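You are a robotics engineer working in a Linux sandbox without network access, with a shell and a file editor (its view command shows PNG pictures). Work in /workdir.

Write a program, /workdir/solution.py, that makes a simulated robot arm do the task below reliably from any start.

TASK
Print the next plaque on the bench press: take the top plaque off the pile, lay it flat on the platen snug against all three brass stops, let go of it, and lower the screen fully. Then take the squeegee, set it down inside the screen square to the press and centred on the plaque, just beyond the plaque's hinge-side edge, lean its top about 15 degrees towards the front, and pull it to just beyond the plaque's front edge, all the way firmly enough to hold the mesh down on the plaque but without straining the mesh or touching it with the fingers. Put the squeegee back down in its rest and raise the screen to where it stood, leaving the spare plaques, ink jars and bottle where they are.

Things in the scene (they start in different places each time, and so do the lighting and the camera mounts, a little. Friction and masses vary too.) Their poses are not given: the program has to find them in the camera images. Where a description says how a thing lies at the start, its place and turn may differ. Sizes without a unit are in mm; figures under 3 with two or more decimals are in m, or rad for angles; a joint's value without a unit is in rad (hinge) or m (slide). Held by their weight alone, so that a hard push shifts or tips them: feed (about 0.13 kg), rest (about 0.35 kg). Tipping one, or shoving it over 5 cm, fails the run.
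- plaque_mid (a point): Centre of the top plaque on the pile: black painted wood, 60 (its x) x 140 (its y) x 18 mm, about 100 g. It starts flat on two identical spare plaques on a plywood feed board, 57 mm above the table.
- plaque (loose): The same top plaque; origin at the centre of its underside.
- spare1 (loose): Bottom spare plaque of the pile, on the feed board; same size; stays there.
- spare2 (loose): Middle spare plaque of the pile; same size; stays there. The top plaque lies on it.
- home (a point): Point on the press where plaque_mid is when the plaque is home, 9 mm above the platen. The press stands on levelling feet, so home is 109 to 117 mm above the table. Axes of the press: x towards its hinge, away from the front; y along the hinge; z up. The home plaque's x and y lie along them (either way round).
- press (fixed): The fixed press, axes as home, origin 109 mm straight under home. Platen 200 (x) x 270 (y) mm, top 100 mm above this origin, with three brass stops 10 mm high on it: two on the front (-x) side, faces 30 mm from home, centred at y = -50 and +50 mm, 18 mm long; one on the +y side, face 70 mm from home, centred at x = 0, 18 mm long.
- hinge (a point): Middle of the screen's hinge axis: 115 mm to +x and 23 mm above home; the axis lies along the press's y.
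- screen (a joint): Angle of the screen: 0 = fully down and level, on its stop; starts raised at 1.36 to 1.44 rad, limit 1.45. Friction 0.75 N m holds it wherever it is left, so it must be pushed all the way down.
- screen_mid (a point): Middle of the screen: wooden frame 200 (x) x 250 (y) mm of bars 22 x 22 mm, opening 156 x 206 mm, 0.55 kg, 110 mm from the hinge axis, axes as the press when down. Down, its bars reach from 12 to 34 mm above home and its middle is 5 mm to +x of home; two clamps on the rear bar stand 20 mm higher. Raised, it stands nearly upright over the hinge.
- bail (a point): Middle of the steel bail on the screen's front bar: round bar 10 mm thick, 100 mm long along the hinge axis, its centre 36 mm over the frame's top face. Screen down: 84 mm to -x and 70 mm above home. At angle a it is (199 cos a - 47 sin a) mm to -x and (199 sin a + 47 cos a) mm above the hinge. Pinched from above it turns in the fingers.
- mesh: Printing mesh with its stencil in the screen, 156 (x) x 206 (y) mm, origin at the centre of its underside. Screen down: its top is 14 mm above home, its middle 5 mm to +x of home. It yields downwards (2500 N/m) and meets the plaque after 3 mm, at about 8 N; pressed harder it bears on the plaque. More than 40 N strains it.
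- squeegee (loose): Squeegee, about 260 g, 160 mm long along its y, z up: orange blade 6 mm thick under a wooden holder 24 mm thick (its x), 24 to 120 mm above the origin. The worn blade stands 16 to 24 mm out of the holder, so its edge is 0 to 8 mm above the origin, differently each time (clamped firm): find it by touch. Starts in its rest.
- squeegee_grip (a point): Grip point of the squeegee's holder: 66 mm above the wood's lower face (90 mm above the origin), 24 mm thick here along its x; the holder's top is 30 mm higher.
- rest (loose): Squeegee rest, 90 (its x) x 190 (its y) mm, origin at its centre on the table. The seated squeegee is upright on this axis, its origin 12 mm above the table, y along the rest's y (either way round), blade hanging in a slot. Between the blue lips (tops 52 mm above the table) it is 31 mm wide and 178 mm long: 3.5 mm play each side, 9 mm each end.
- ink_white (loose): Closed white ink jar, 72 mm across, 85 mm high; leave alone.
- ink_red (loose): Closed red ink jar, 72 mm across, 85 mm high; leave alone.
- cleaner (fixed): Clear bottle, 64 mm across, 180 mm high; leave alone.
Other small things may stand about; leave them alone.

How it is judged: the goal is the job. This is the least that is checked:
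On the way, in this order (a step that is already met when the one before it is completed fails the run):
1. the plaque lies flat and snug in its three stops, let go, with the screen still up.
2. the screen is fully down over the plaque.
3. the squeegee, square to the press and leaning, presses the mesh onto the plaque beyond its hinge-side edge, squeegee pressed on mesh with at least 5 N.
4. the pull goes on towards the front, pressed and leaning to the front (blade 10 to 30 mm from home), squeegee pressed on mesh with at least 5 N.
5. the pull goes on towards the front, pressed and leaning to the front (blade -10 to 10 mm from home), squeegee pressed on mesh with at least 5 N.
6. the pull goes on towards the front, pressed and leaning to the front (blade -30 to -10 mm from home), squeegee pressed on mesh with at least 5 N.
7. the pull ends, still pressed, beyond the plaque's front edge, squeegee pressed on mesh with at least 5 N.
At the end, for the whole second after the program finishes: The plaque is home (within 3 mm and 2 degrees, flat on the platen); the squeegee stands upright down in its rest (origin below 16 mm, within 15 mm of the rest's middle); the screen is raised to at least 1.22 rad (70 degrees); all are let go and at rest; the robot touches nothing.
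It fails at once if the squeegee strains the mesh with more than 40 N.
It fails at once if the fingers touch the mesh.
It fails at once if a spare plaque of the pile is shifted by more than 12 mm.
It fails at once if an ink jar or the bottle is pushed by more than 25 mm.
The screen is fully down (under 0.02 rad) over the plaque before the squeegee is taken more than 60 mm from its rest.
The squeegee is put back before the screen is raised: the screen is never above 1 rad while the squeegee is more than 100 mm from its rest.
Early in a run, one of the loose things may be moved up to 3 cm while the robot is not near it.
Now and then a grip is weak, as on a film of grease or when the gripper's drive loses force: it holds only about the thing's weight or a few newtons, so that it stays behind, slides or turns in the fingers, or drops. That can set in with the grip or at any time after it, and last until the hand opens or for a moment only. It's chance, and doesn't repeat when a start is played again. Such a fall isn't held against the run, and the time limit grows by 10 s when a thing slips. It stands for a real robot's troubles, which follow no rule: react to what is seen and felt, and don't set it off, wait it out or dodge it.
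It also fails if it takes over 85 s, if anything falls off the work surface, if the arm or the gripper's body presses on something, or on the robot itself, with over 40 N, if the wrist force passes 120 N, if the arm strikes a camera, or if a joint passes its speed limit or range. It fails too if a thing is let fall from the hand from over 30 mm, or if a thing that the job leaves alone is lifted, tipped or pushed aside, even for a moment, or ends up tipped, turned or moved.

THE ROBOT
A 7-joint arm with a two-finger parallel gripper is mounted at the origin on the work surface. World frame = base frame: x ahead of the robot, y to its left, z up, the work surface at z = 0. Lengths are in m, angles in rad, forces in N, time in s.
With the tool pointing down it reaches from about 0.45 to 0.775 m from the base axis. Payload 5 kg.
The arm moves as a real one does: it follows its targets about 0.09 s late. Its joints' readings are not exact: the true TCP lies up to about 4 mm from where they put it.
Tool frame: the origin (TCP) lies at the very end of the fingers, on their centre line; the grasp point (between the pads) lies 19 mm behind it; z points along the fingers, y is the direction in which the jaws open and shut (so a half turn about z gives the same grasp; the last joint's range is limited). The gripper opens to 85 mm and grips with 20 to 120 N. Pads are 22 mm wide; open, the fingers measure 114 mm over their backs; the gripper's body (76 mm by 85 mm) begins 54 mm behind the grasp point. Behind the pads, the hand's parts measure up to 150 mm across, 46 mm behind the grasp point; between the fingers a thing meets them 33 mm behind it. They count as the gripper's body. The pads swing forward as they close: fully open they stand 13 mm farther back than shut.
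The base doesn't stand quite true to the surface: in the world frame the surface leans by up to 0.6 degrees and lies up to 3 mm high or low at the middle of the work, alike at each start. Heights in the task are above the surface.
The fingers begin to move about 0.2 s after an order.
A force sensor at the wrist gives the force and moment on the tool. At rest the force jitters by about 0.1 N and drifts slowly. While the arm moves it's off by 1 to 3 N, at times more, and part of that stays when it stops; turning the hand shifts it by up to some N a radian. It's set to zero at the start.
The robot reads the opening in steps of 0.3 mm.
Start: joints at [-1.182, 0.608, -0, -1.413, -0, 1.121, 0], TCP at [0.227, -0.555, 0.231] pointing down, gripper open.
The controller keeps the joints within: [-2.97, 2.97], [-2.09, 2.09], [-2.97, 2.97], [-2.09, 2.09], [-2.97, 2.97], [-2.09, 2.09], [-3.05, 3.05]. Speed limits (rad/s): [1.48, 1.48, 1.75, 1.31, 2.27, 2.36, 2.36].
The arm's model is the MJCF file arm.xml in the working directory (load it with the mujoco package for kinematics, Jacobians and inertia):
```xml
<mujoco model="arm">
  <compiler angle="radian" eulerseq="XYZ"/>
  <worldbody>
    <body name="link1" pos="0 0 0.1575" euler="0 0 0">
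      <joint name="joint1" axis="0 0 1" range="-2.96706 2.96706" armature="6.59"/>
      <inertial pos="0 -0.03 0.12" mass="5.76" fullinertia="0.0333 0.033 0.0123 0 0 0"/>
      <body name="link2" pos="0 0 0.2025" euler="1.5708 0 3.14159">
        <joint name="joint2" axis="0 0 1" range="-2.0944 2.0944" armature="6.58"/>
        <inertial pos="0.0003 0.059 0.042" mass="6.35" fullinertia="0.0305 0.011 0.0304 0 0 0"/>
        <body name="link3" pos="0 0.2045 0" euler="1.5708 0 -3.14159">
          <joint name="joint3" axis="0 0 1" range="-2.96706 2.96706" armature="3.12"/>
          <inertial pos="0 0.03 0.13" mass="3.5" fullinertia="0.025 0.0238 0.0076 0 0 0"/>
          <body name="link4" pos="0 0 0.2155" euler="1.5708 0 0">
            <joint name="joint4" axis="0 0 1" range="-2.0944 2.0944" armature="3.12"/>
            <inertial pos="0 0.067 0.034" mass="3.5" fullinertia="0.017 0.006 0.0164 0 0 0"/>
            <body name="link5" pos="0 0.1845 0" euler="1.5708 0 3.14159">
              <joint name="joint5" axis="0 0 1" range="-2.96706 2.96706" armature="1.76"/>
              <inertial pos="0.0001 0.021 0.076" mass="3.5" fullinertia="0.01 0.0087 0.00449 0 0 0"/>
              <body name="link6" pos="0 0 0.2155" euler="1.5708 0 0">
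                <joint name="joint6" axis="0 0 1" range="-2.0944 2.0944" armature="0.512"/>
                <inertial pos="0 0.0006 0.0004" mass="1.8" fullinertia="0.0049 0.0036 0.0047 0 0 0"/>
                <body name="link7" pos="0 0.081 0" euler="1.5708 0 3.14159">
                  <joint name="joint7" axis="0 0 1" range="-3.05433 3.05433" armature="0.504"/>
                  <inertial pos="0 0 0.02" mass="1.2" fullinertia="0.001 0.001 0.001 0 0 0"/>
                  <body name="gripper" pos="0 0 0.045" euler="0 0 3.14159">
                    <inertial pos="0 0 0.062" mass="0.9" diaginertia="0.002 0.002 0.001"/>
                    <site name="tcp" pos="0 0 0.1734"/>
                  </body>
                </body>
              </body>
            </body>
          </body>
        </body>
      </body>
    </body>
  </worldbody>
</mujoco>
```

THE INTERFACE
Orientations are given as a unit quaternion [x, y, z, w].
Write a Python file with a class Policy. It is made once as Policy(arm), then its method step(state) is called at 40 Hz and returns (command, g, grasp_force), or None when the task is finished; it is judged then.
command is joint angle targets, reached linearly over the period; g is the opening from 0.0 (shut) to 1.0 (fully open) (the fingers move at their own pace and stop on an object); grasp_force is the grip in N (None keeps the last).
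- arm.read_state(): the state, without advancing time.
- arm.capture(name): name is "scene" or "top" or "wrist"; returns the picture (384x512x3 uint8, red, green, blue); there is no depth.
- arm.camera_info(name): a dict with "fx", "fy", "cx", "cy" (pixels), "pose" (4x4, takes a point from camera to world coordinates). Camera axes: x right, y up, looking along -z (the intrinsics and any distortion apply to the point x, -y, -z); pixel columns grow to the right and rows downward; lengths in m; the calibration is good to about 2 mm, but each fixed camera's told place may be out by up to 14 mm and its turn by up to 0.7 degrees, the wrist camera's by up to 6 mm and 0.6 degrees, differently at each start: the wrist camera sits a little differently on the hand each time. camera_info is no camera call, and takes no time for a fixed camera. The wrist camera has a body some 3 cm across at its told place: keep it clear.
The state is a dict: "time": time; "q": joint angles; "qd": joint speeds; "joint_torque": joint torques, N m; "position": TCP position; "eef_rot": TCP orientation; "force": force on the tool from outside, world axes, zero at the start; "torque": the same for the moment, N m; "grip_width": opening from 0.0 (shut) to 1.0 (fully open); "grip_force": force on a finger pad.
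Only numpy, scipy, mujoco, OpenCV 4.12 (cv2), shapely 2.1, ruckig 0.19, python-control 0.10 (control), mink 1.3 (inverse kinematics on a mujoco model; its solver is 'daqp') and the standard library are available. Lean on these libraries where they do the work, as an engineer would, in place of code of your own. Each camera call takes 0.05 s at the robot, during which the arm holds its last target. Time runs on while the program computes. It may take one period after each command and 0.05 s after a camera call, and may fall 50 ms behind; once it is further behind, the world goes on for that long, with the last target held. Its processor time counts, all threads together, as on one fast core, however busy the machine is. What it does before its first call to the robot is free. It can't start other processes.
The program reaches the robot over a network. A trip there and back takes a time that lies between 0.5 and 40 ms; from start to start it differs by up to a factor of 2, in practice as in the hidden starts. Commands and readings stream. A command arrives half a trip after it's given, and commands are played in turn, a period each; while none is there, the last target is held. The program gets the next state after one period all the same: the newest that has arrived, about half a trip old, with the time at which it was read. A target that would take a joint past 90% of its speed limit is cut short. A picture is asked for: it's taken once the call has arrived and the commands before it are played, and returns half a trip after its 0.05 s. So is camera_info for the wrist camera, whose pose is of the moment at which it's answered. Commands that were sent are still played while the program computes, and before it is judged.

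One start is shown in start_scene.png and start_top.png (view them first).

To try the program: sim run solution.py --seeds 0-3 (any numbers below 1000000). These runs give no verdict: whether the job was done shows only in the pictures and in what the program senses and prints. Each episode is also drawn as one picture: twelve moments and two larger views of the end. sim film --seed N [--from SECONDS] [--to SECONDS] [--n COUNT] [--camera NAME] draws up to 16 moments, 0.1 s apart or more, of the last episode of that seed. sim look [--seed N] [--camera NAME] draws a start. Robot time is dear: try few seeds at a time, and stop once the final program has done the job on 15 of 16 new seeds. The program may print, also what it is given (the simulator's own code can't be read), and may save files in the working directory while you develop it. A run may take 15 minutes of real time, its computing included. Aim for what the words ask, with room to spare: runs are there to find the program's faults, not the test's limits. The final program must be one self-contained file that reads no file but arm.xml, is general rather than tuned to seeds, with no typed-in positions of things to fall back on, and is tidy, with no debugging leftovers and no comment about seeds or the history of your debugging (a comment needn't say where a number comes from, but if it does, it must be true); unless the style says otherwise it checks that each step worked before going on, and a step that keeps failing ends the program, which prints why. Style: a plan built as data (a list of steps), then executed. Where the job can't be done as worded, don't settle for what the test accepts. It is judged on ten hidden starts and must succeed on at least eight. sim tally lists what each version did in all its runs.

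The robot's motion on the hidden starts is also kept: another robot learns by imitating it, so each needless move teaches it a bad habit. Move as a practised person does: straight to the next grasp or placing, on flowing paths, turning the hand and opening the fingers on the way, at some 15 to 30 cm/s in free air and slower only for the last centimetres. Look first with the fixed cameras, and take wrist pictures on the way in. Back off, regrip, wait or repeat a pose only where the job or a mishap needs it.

View /workdir/start_scene.png

View /workdir/start_top.png

```bash
cd /workdir; ls -la; sim --help; sim run --help; sim look --help; sim film --help; nproc; python -V
```

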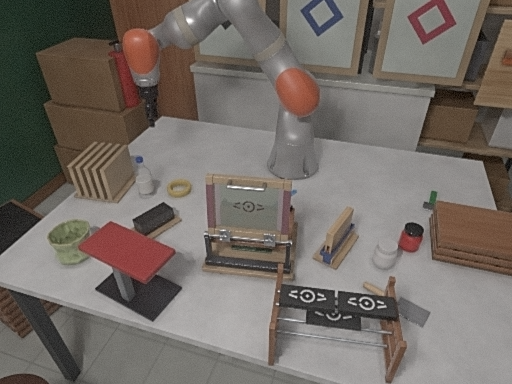

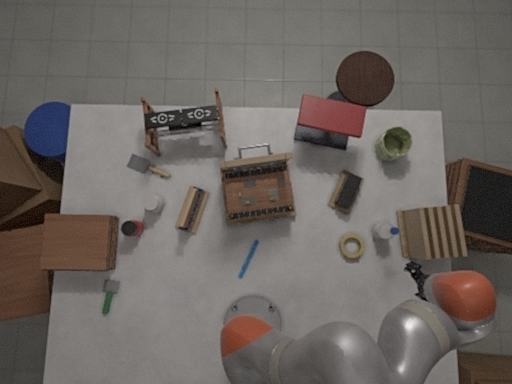

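```text
total 576
drwxr-xr-x  3 agent agent   4096 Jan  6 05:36 .
drwxr-xr-x 23 root  root    4096 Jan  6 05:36 ..
-rw-r--r--  1 agent agent   2247 Jan  1  1970 arm.xml
drwxr-xr-x  2 agent agent   4096 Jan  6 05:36 pics
-rw-r--r--  1 agent agent 313474 Jan  1  1970 start_scene.png
-rw-r--r--  1 agent agent 255957 Jan  1  1970 start_top.png
usage: sim [-h] {run,look,film,tally} ...

positional arguments:
  {run,look,film,tally}

options:
  -h, --help            show this help message and exit
usage: sim run [-h] [--seeds SEEDS] [--film] program

positional arguments:
  program

options:
  -h, --help     show this help message and exit
  --seeds SEEDS
  --film
usage: sim look [-h] [--seed SEED] [--camera CAMERA]

options:
  -h, --help       show this help message and exit
  --seed SEED
  --camera CAMERA
usage: sim film [-h] [--seed SEED] [--from START] [--to STOP] [--n N]
                [--camera CAMERA]

options:
  -h, --help       show this help message and exit
  --seed SEED
  --from START
  --to STOP
  --n N
  --camera CAMERA
4
Python 3.13.15
```

```bash
cd /workdir; ls -la . pics; sim tally; for s in 1 2 3; do sim look --seed $s; done; sim look --seed 1 --camera wrist; ls pics
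```

```text
.:
total 576
drwxr-xr-x  3 agent agent   4096 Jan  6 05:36 .
drwxr-xr-x 23 root  root    4096 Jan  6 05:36 ..
-rw-r--r--  1 agent agent   2247 Jan  1  1970 arm.xml
drwxr-xr-x  2 agent agent   4096 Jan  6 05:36 pics
-rw-r--r--  1 agent agent 313474 Jan  1  1970 start_scene.png
-rw-r--r--  1 agent agent 255957 Jan  1  1970 start_top.png

pics:
total 8
drwxr-xr-x 2 agent agent 4096 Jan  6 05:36 .
drwxr-xr-x 3 agent agent 4096 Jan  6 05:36 ..
no runs yet
picture: /workdir/pics/look_1.png
picture: /workdir/pics/look_2.png
picture: /workdir/pics/look_3.png
picture: /workdir/pics/look_4.png
look_1.png
look_2.png
look_3.png
look_4.png
```

View /workdir/pics/look_1.png

View /workdir/pics/look_4.png

```bash
cd /workdir; python -c "
import cv2
for i in range(1,5): print(cv2.imread(f'pics/look_{i}.png').shape)"; python -c "import matplotlib; print('mpl')"
```

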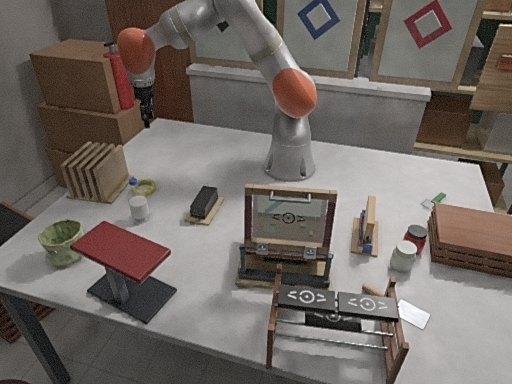

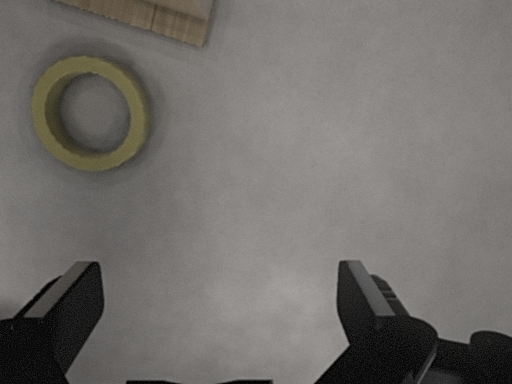

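```text
(384, 512, 3)
(384, 512, 3)
(384, 512, 3)
(384, 512, 3)
mpl
```

```bash
cd /workdir; mkdir -p dev data; cat > dev/cap.py <<'E'
import numpy as np, pickle, time, os
class Policy:
    def __init__(s, arm): s.arm=arm
    def step(s, st):
        d={'st':st}
        for n in ('scene','top','wrist'):
            d[n]=(s.arm.capture(n), s.arm.camera_info(n))
            print(n, d[n][1])
        print(st, os.getcwd())
        k=len([f for f in os.listdir('data') if f.startswith('cap')])
        pickle.dump(d, open(f'data/cap{k}.pkl','wb'))
        return None
E
time sim run dev/cap.py --seeds 0; ls data pics
for s in 1 2 3 4 5 6 7 8 9 10 11 12; do sim look --seed $s --camera top; done
```

```text
seed 0: ran (1.52 s)
  peaks (forces smoothed over 0.04 s; joint_speed as a share of its limit): {'wrist_N': 0.04, 'joint_speed': 0.0}
  printed:
    scene {'fx': 374.2022601997875, 'fy': 374.2022601997875, 'cx': 254.4181039700824, 'cy': 195.28938735979798, 'pose': array([[-0.31992352, -0.56878025,  0.75771893,  1.4599487 ],
           [ 0.94737273, -0.20181183,  0.24850934,  0.29654952],
           [ 0.01156944,  0.79734623,  0.60341125,  0.96013705],
           [ 0.        ,  0.        ,  0.        ,  1.        ]])}
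    top {'fx': 323.10779007829126, 'fy': 323.10779007829126, 'cx': 256.98093402979947, 'cy': 190.06284210551686, 'pose': array([[-0.01300074,  0.98998702, -0.14055847,  0.36542469],
           [-0.99990787, -0.01232303,  0.00569088, -0.02541644],
           [ 0.00390179,  0.14061951,  0.99005602,  1.40628555],
           [ 0.        ,  0.        ,  0.        ,  1.        ]])}
    wrist {'fx': 391.14958458963974, 'fy': 391.14958458963974, 'cx': 248.1302633712445, 'cy': 190.7298442496108, 'pose': array([[-0.92558563,  0.3646241 ,  0.10168833,  0.24576518],
           [-0.37853608, -0.89063708, -0.2519445 , -0.62004153],
           [-0.00129764, -0.27168891,  0.96238426,  0.37480268],
           [ 0.        ,  0.        ,  0.        ,  1.        ]])}
    {'time': 0.0, 'q': array([-1.18200105e+00,  6.07799577e-01,  2.08600358e-06, -1.41319925e+00,
            5.86372989e-09,  1.12059528e+00,  2.16577129e-06]), 'qd': array([-0.00128028, -0.00037523, -0.00067017,  0.00018786,  0.00029285,
            0.0023341 ,  0.00013764]), 'joint_torque': array([ 1.83180374e-01, -5.81953193e+01, -3.76102965e-01,  2.38972559e+01,
           -6.49874847e-01, -8.57963854e-03,  3.96739705e-02]), 'position': array([ 0.22744141, -0.55520961,  0.23132162]), 'eef_rot': array([ 8.30383484e-01, -5.57192310e-01, -2.67309844e-07, -8.99825659e-07]), 'force': array([0., 0., 0.]), 'torque': array([-0.00418808, -0.00270901, -0.00629954]), 'grip_force': 0.0, 'grip_width': 0.9983606557377049} /workdir
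1 run
data:
cap0.pkl

pics:
look_1.png
look_2.png
look_3.png
look_4.png
picture: /workdir/pics/look_5.png
picture: /workdir/pics/look_6.png
picture: /workdir/pics/look_7.png
picture: /workdir/pics/look_8.png
picture: /workdir/pics/look_9.png
picture: /workdir/pics/look_10.png
picture: /workdir/pics/look_11.png
picture: /workdir/pics/look_12.png
picture: /workdir/pics/look_13.png
picture: /workdir/pics/look_14.png
picture: /workdir/pics/look_15.png
picture: /workdir/pics/look_16.png

real	0m4.370s
user	0m0.029s
sys	0m0.008s
```

```bash
cd /workdir; python -c "
import cv2,numpy as np
ims=[cv2.resize(cv2.imread(f'pics/look_{i}.png')[90:310,110:420],None,fx=2,fy=2,interpolation=cv2.INTER_CUBIC) for i in range(5,17)]
cv2.imwrite('pics/m.png',np.vstack([np.hstack(ims[i:i+3]) for i in range(0,12,3)]))"
sed -i '/print/d' dev/cap.py; for s in 1 2 3 4 5 6 7 8 9 10 11; do sim run dev/cap.py --seeds $s | head -1; done
```

View /workdir/pics/m.png

```text
seed 1: ran (1.51 s)
seed 2: ran (1.54 s)
seed 3: ran (1.51 s)
seed 4: ran (1.51 s)
seed 5: ran (1.55 s)
seed 6: ran (1.51 s)
seed 7: ran (1.51 s)
seed 8: ran (1.53 s)
seed 9: ran (1.54 s)
seed 10: ran (1.52 s)
seed 11: ran (1.53 s)
```

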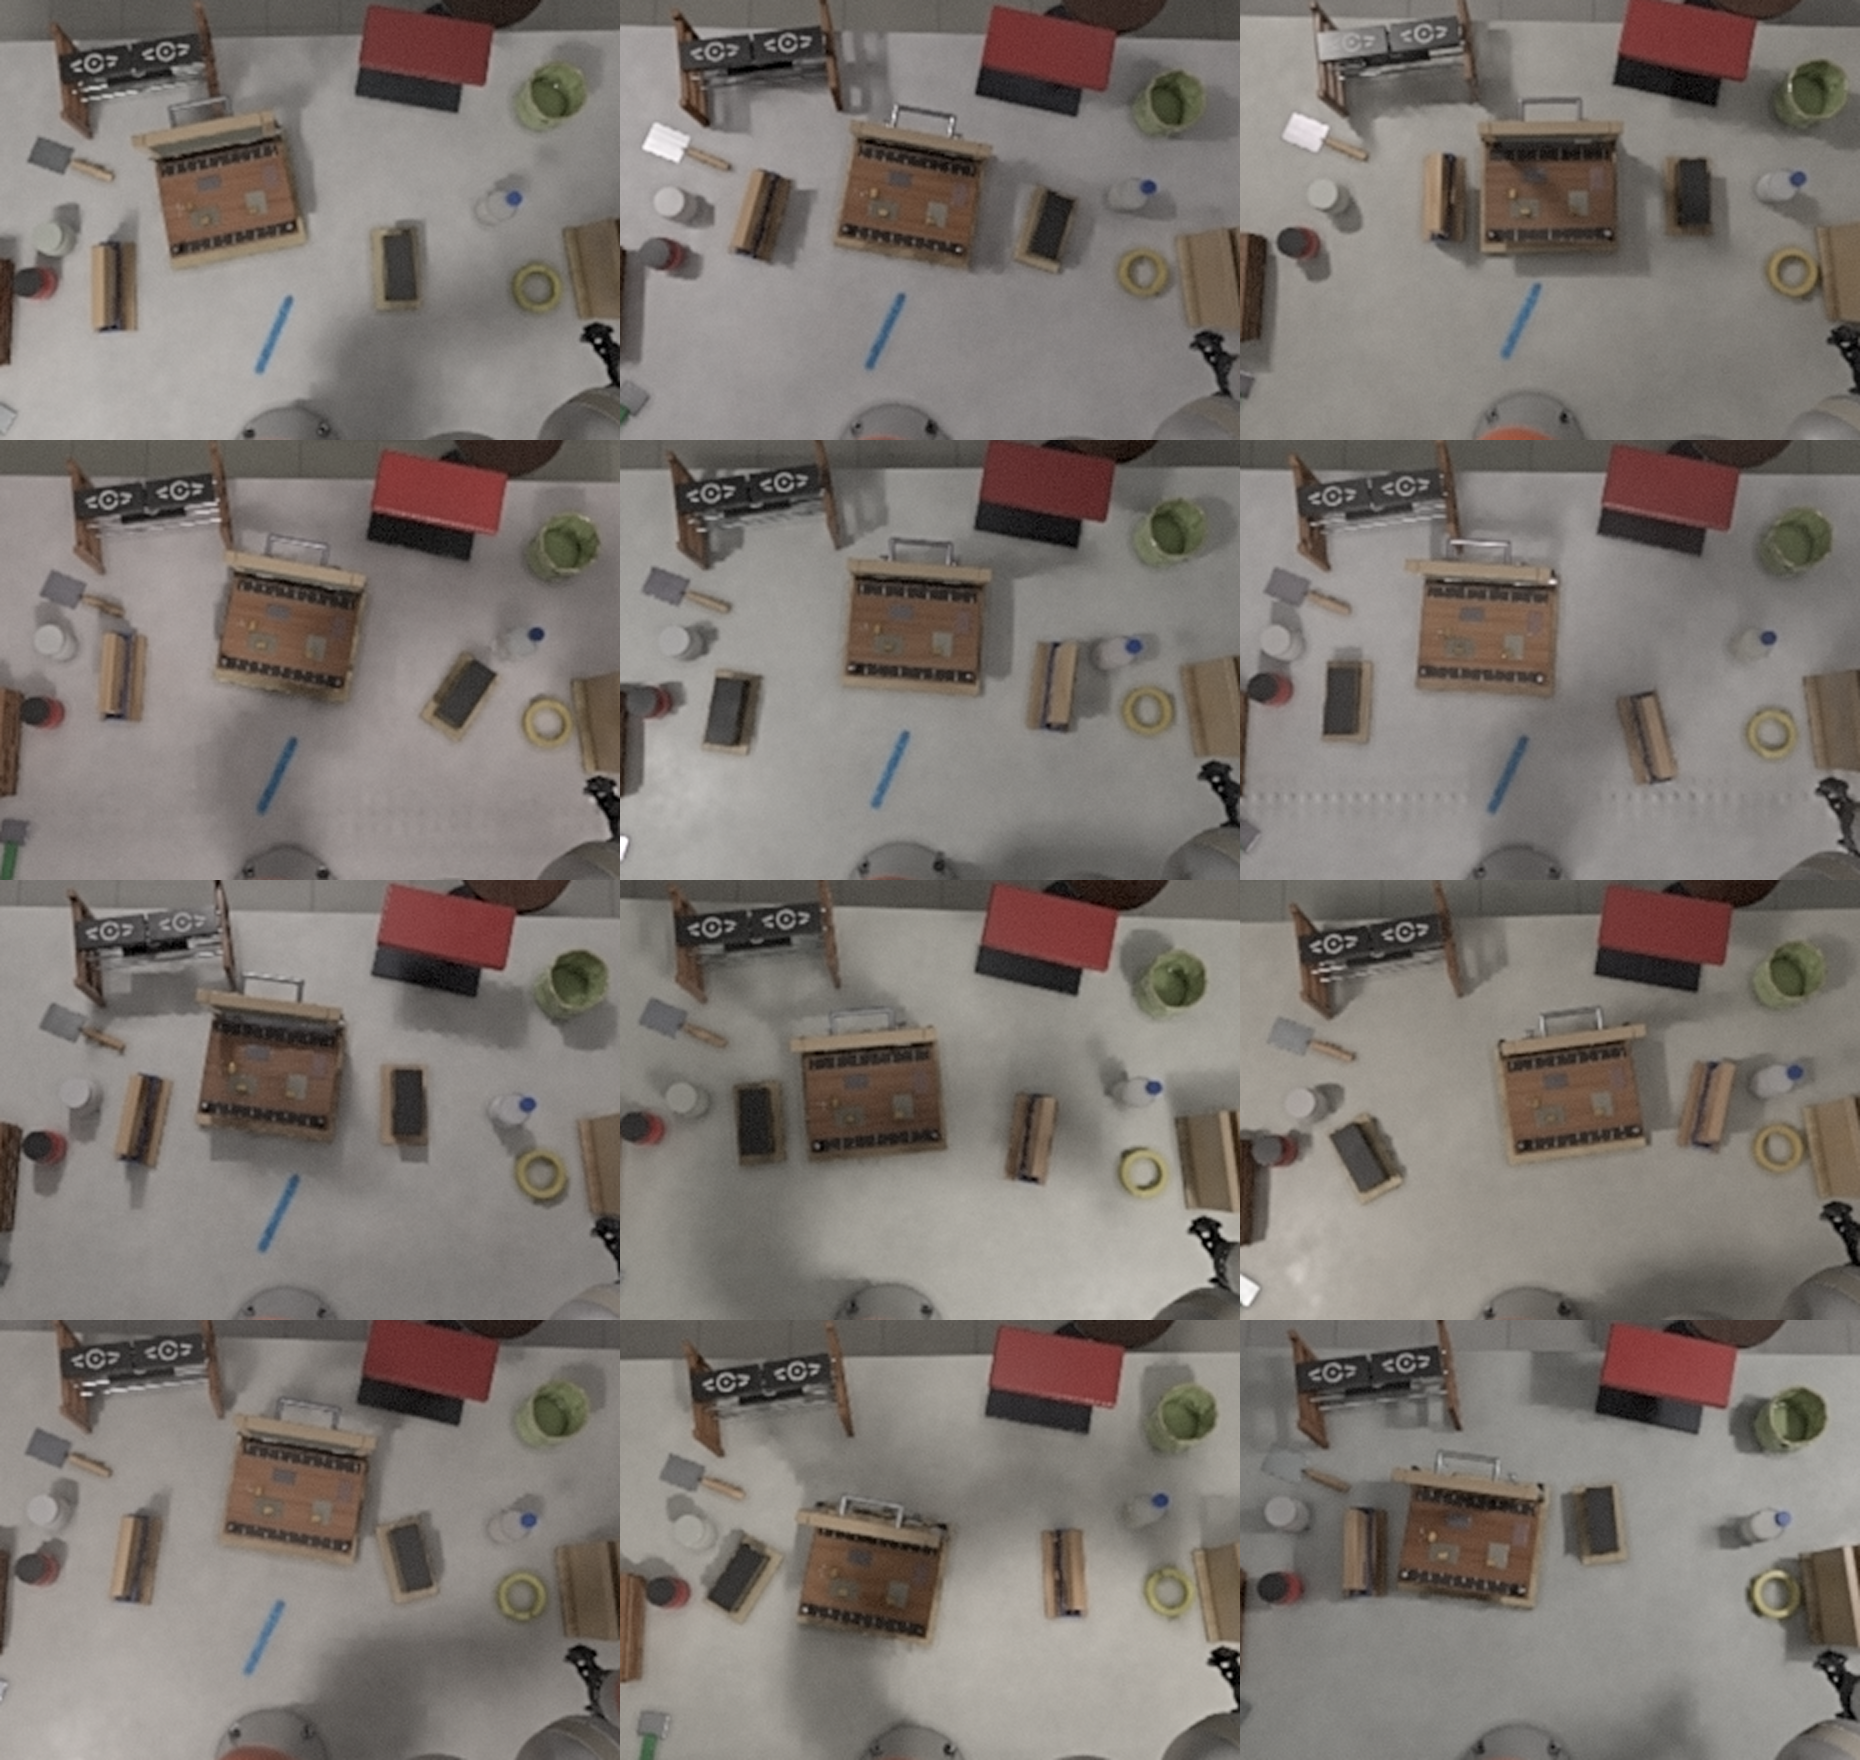

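```bash
cd /workdir; cat > dev/rect.py <<'E'
import cv2,numpy as np,pickle
def proj(c,P):
    T=c['pose']; p=(P-T[:3,3])@T[:3,:3]
    return np.stack([c['cx']+c['fx']*p[...,0]/-p[...,2], c['cy']+c['fy']*p[...,1]/p[...,2]],-1)
out=[]
for k in (0,2,9,11):
    d=pickle.load(open(f'data/cap{k}.pkl','rb')); im,c=d['top']
    X,Y=np.meshgrid(np.arange(.85,.25,-.0015),np.arange(.6,-.6,-.0015),indexing='ij')
    uv=proj(c,np.stack([X,Y,X*0+.104],-1)).astype('f4')
    r=cv2.remap(im,uv[...,0],uv[...,1],cv2.INTER_CUBIC)
    f=cv2.GaussianBlur(r,(0,0),1.5).astype('f4'); w=(f[...,0]-f[...,2])/(f.sum(-1)/3+10)
    out.append(np.hstack([r[...,::-1],cv2.applyColorMap(np.clip(w*300+40,0,255).astype('u1'),cv2.COLORMAP_TURBO)]))
cv2.imwrite('pics/m.png',np.vstack(out))
from scipy.spatial.transform import Rotation as R
for k in range(12):
    d=pickle.load(open(f'data/cap{k}.pkl','rb')); st=d['st'];c=d['wrist'][1]
    Rt=R.from_quat(st['eef_rot']).as_matrix()
    print(np.round(Rt.T@(c['pose'][:3,3]-st['position'])*1e3,1),R.from_matrix(Rt.T@c['pose'][:3,:3]).as_euler('xyz',degrees=True).round(2),[round(c[n],1) for n in('fx','cx','cy')], d['top'][1]['pose'][:3,3].round(3))
cv2.imwrite('pics/w.png',np.vstack([np.hstack([pickle.load(open(f'data/cap{k}.pkl','rb'))['wrist'][0][200:,:,::-1] for k in range(j,j+3)]) for j in range(0,12,3)]))
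E
python dev/rect.py
```

View /workdir/pics/m.png

View /workdir/pics/w.png

```text
[  66.9    7.6 -143.5] [ 1.6424e+02 -7.0000e-02  9.0030e+01] [391.1, 248.1, 190.7] [ 0.365 -0.025  1.406]
[  66.9    7.6 -143.5] [ 1.6424e+02 -7.0000e-02  9.0030e+01] [391.1, 248.1, 190.7] [ 0.338 -0.012  1.421]
[  66.9    7.6 -143.5] [ 1.6424e+02 -7.0000e-02  9.0030e+01] [391.1, 248.1, 190.7] [3.570e-01 1.000e-03 1.435e+00]
[  66.9    7.6 -143.5] [ 1.6424e+02 -7.0000e-02  9.0030e+01] [391.1, 248.1, 190.7] [ 0.369 -0.015  1.434]
[  66.9    7.6 -143.5] [ 1.6424e+02 -7.0000e-02  9.0030e+01] [391.1, 248.1, 190.7] [ 0.341 -0.026  1.421]
[  66.9    7.6 -143.5] [ 1.6424e+02 -7.0000e-02  9.0030e+01] [391.1, 248.1, 190.7] [ 0.352 -0.003  1.411]
[  66.9    7.6 -143.5] [ 1.6424e+02 -7.0000e-02  9.0030e+01] [391.1, 248.1, 190.7] [ 0.376 -0.027  1.419]
[  66.9    7.6 -143.5] [ 1.6424e+02 -7.0000e-02  9.0030e+01] [391.1, 248.1, 190.7] [ 0.333 -0.025  1.407]
[  66.9    7.6 -143.5] [ 1.6424e+02 -7.0000e-02  9.0030e+01] [391.1, 248.1, 190.7] [ 0.374 -0.01   1.424]
[  66.9    7.6 -143.5] [ 1.6424e+02 -7.0000e-02  9.0030e+01] [391.1, 248.1, 190.7] [ 0.358 -0.011  1.43 ]
[  66.9    7.6 -143.5] [ 1.6424e+02 -7.0000e-02  9.0030e+01] [391.1, 248.1, 190.7] [ 0.38  -0.029  1.433]
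[  66.9    7.6 -143.5] [ 1.6424e+02 -7.0000e-02  9.0030e+01] [391.1, 248.1, 190.7] [ 0.345 -0.023  1.435]
```

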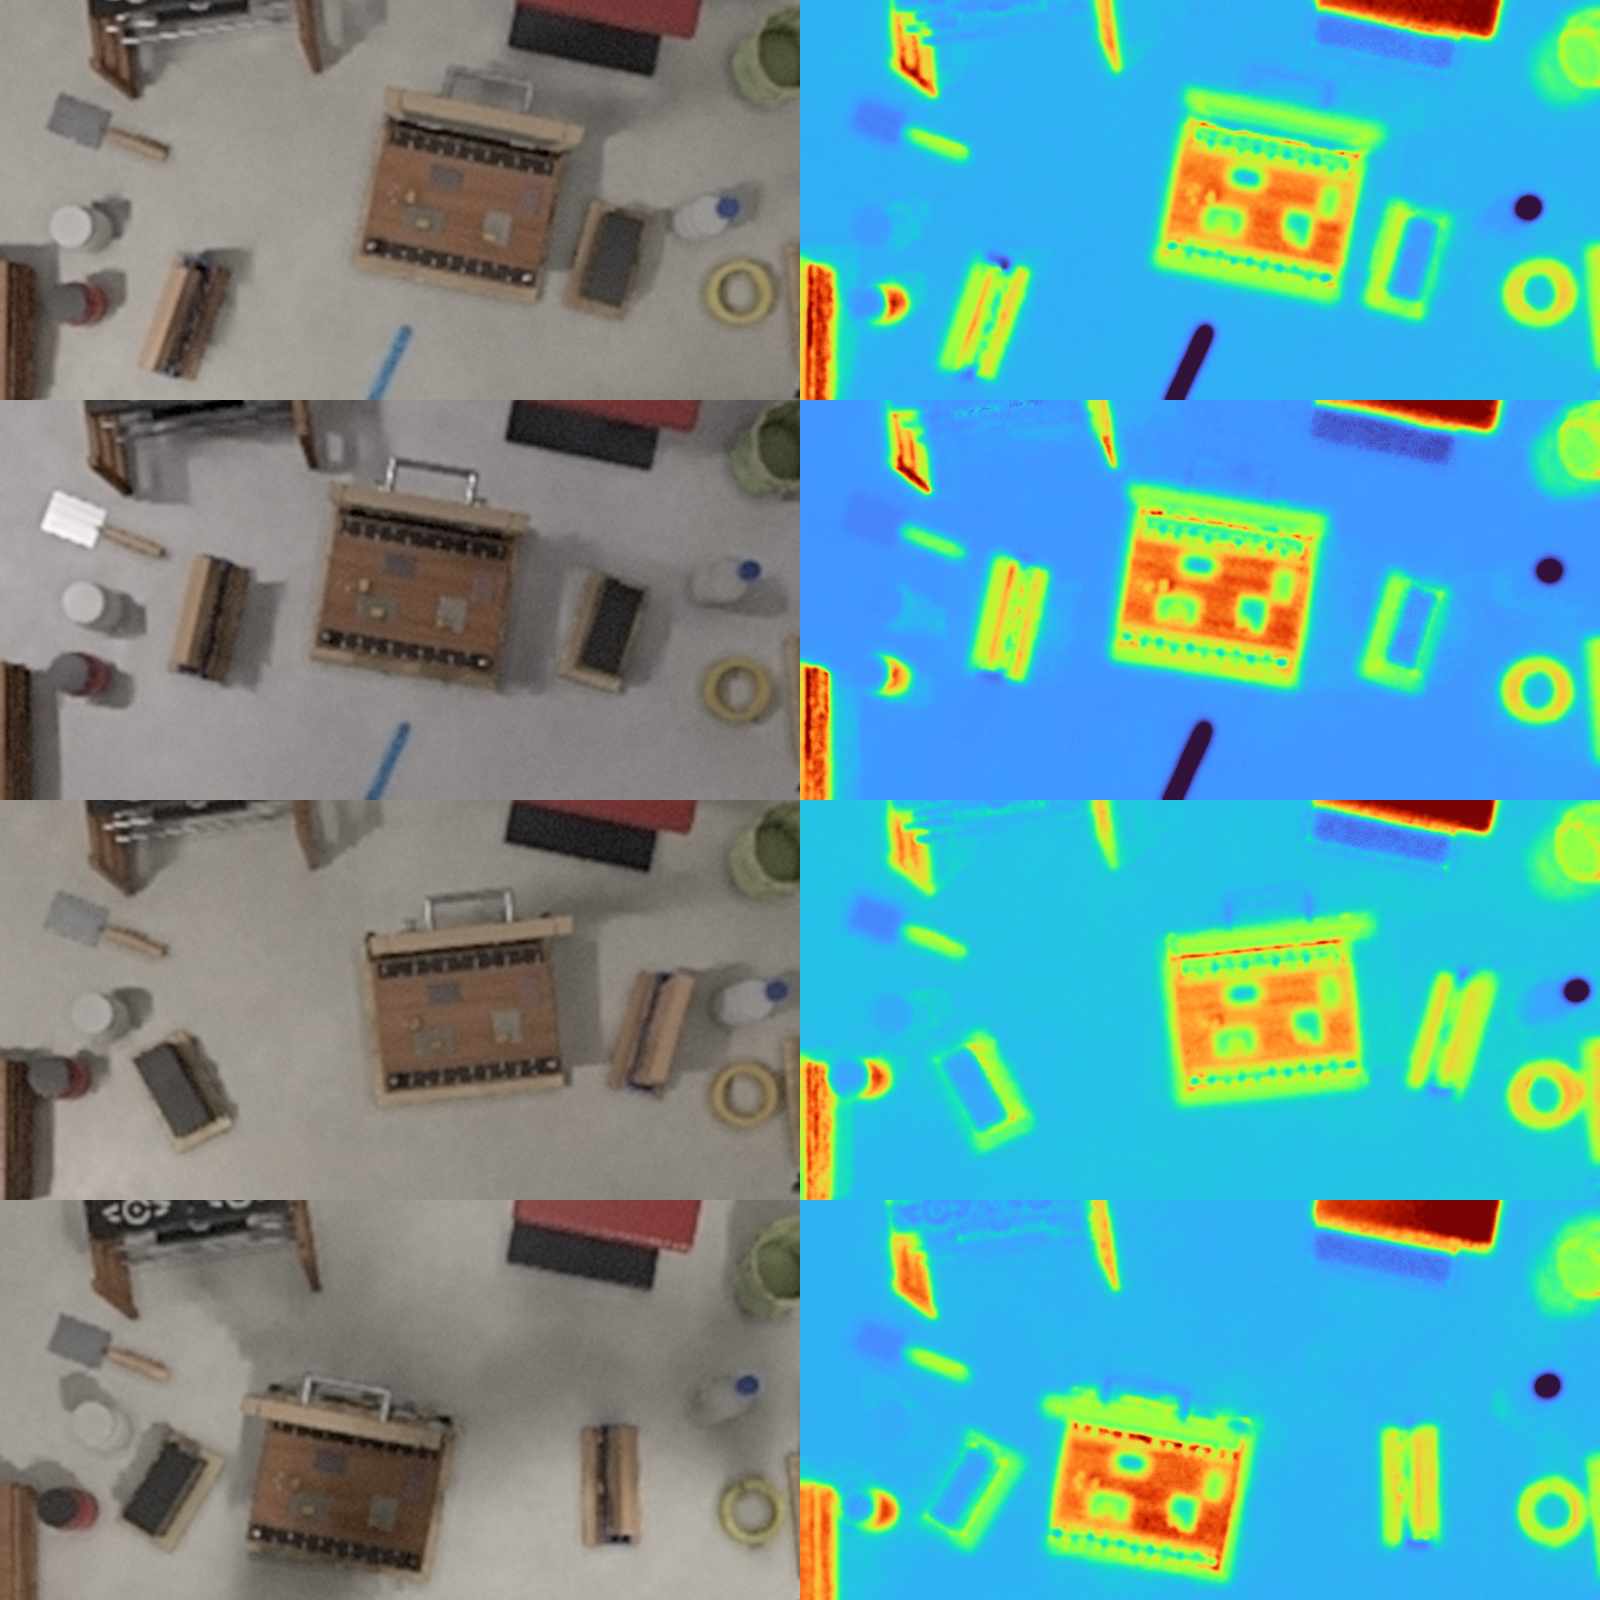

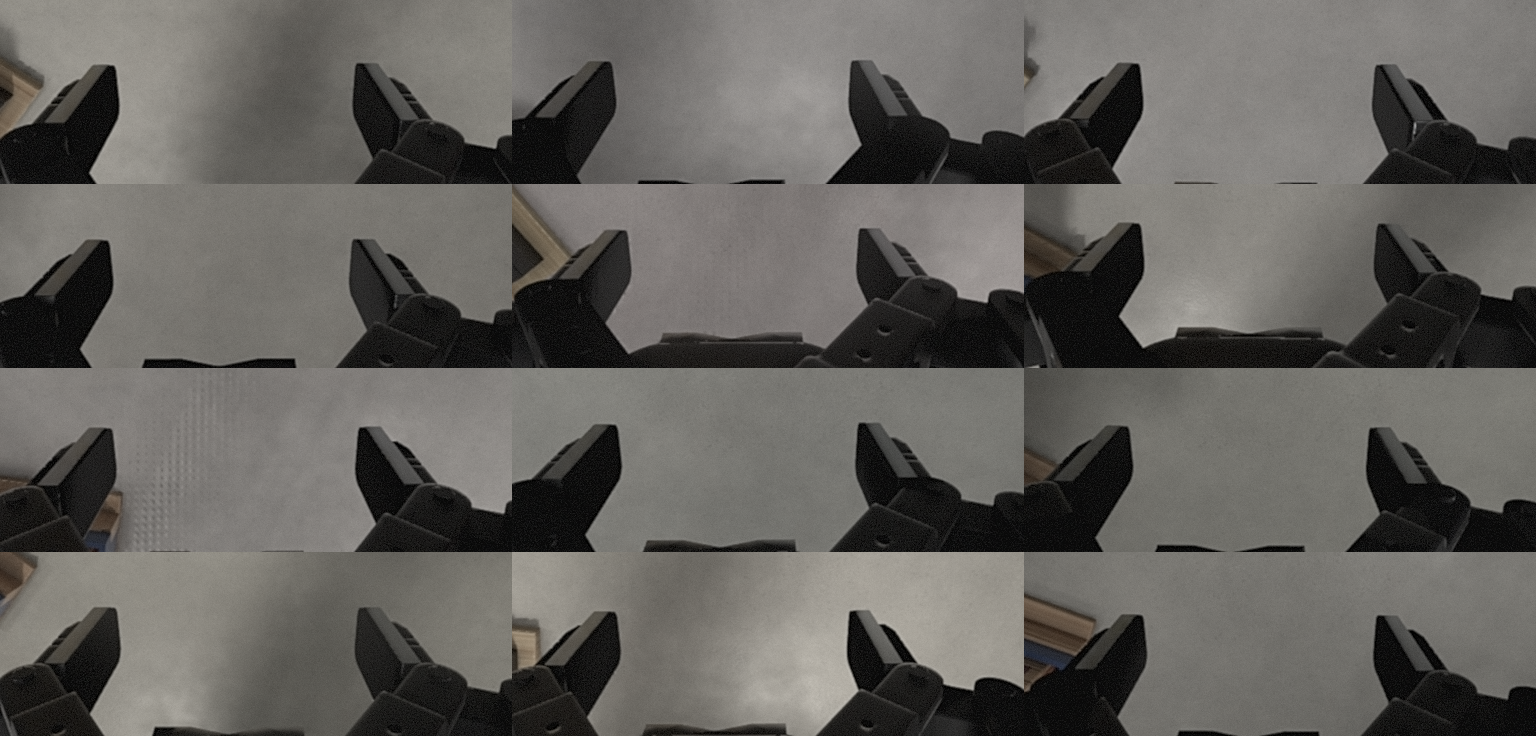

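```bash
cd /workdir; cat > dev/coarse.py <<'E'
import cv2,numpy as np,pickle,time,glob
def proj(c,P):
    T=c['pose']; p=(P-T[:3,3])@T[:3,:3]
    return np.stack([c['cx']+c['fx']*p[...,0]/-p[...,2], c['cy']+c['fy']*p[...,1]/p[...,2]],-1)
def feats(im):
    f=cv2.GaussianBlur(im.astype('f4'),(0,0),.7); m=f.mean(-1)
    return np.dstack([(f[...,0]-f[...,2])/(m+10)*2, np.log(m+10)*.7])
# rectangles: cx,cy,sx,sy,(warmth,brightness)
M={'press':(.104,[(0,0,.25,.34,(0.2,0)),(0,0,.2,.27,(1.1,-.35)),(-.085,0,.022,.25,(.4,-.8)),(.085,0,.022,.25,(.4,-.8))]),
'plaque':(.066,[(0,0,.16,.24,(0,0)),(0,0,.1,.18,(.6,-.2)),(0,0,.06,.14,(0,-.6))]),
'rest':(.06,[(0,0,.17,.26,(0,0)),(0,0,.1,.185,(.75,-.25))])}
def find(im,c,z,rects,res=.004):
    F=feats(im)
    xs,ys=np.arange(.15,.9,res),np.arange(-.65,.65,res)
    X,Y=np.meshgrid(xs,ys,indexing='ij')
    uv=proj(c,np.stack([X,Y,X*0+z],-1)).astype('f4')
    r=cv2.remap(F,uv[...,0],uv[...,1],cv2.INTER_LINEAR); r-=np.median(r,(0,1))
    n=int(np.hypot(*rects[0][2:4])/2/res); g=np.arange(-n,n+1)*res; U,V=np.meshgrid(g,g,indexing='ij')
    best=[]
    for yaw in np.radians(np.arange(-90,90,4)):
        u=U*np.cos(yaw)+V*np.sin(yaw); v=-U*np.sin(yaw)+V*np.cos(yaw)
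        T=np.zeros(U.shape+(2,),'f4'); m=np.zeros(U.shape,'f4')
        for cx,cy,sx,sy,val in rects:
            k=(abs(u-cx)<sx/2)&(abs(v-cy)<sy/2); T[k]=val; m[k]=1
        num=sum(cv2.filter2D(r[...,i],-1,T[...,i],borderType=0) for i in range(2))
        den=cv2.filter2D((r**2).sum(-1),-1,m,borderType=0)+(T**2).sum()
        s=2*num/den; i,j=np.unravel_index(s.argmax(),s.shape); best.append((s[i,j],xs[i],ys[j],np.degrees(yaw)))
    return max(best)
if __name__=='__main__':
  for k in range(len(glob.glob('data/cap*'))):
    d=pickle.load(open(f'data/cap{k}.pkl','rb')); im,c=d['top']; t=time.time()
    print(k,*[(n,np.round(find(im,c,*M[n]),3).tolist()) for n in M],round(time.time()-t,2))
E
python dev/coarse.py; python - <<'E'
import sys; sys.path.insert(0,'/workdir/dev')
from coarse import *
o=[]
for k in (0,11):
    d=pickle.load(open(f'/workdir/data/cap{k}.pkl','rb'))
    s,x,y,a=find(*d['top'],*M['press']);a=np.radians(a)
    Rm=np.array([[np.cos(a),-np.sin(a),0],[np.sin(a),np.cos(a),0],[0,0,1]])
    P=np.array([[0,0,0],[.127,.05,.227],[.127,-.05,.227],[.115,.125,.023],[.115,-.125,.023]])@Rm.T+[x,y,.113]
    P=np.vstack([P,[[.12*np.cos(t),.12*np.sin(t),0] for t in np.arange(0,6.3,.4)]])
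    row=[]
    for n in('top','scene'):
        im=cv2.resize(d[n][0][...,::-1],None,fx=2,fy=2)
        for u in proj(d[n][1],P): cv2.circle(im,tuple(int(v) for v in u*2),3,(0,255,0),-1)
        row.append(im)
    o.append(np.hstack(row))
cv2.imwrite('/workdir/pics/m.png',np.vstack(o))
E
```

View /workdir/pics/m.png

```text
0 ('press', [0.861, 0.542, -0.094, -10.0]) ('plaque', [0.82, 0.466, -0.326, 74.0]) ('rest', [0.811, 0.346, 0.598, -90.0]) 1.31
1 ('press', [0.872, 0.55, 0.13, 10.0]) ('plaque', [0.819, 0.398, -0.222, -90.0]) ('rest', [0.796, 0.374, 0.374, -86.0]) 1.23
2 ('press', [0.889, 0.562, -0.026, -10.0]) ('plaque', [0.833, 0.51, -0.322, 74.0]) ('rest', [0.822, 0.53, 0.294, 78.0]) 1.26
3 ('press', [0.819, 0.542, -0.046, 2.0]) ('plaque', [0.808, 0.55, -0.346, -90.0]) ('rest', [0.843, 0.338, 0.598, -90.0]) 1.29
4 ('press', [0.855, 0.562, 0.002, -10.0]) ('plaque', [0.809, 0.438, -0.362, 54.0]) ('rest', [0.831, 0.338, 0.598, -90.0]) 1.32
5 ('press', [0.855, 0.558, -0.034, -6.0]) ('plaque', [0.706, 0.402, 0.35, 78.0]) ('rest', [0.752, 0.542, 0.066, 86.0]) 1.31
6 ('press', [0.833, 0.562, 0.058, -2.0]) ('plaque', [0.76, 0.422, 0.358, -90.0]) ('rest', [0.859, 0.318, 0.598, -90.0]) 1.26
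7 ('press', [0.813, 0.554, 0.038, -6.0]) ('plaque', [0.834, 0.506, -0.242, -90.0]) ('rest', [0.812, 0.334, 0.602, -90.0]) 1.31
8 ('press', [0.851, 0.506, 0.038, 6.0]) ('plaque', [0.805, 0.454, 0.278, -82.0]) ('rest', [0.837, 0.346, 0.598, -90.0]) 1.25
9 ('press', [0.847, 0.53, -0.098, 6.0]) ('plaque', [0.703, 0.418, 0.342, -62.0]) ('rest', [0.779, 0.51, -0.39, 74.0]) 1.27
10 ('press', [0.82, 0.574, -0.034, -10.0]) ('plaque', [0.763, 0.45, -0.278, -78.0]) ('rest', [0.792, 0.346, 0.606, -90.0]) 1.26
11 ('press', [0.888, 0.41, 0.082, -10.0]) ('plaque', [0.752, 0.422, 0.362, 62.0]) ('rest', [0.84, 0.318, 0.598, -90.0]) 1.27
```

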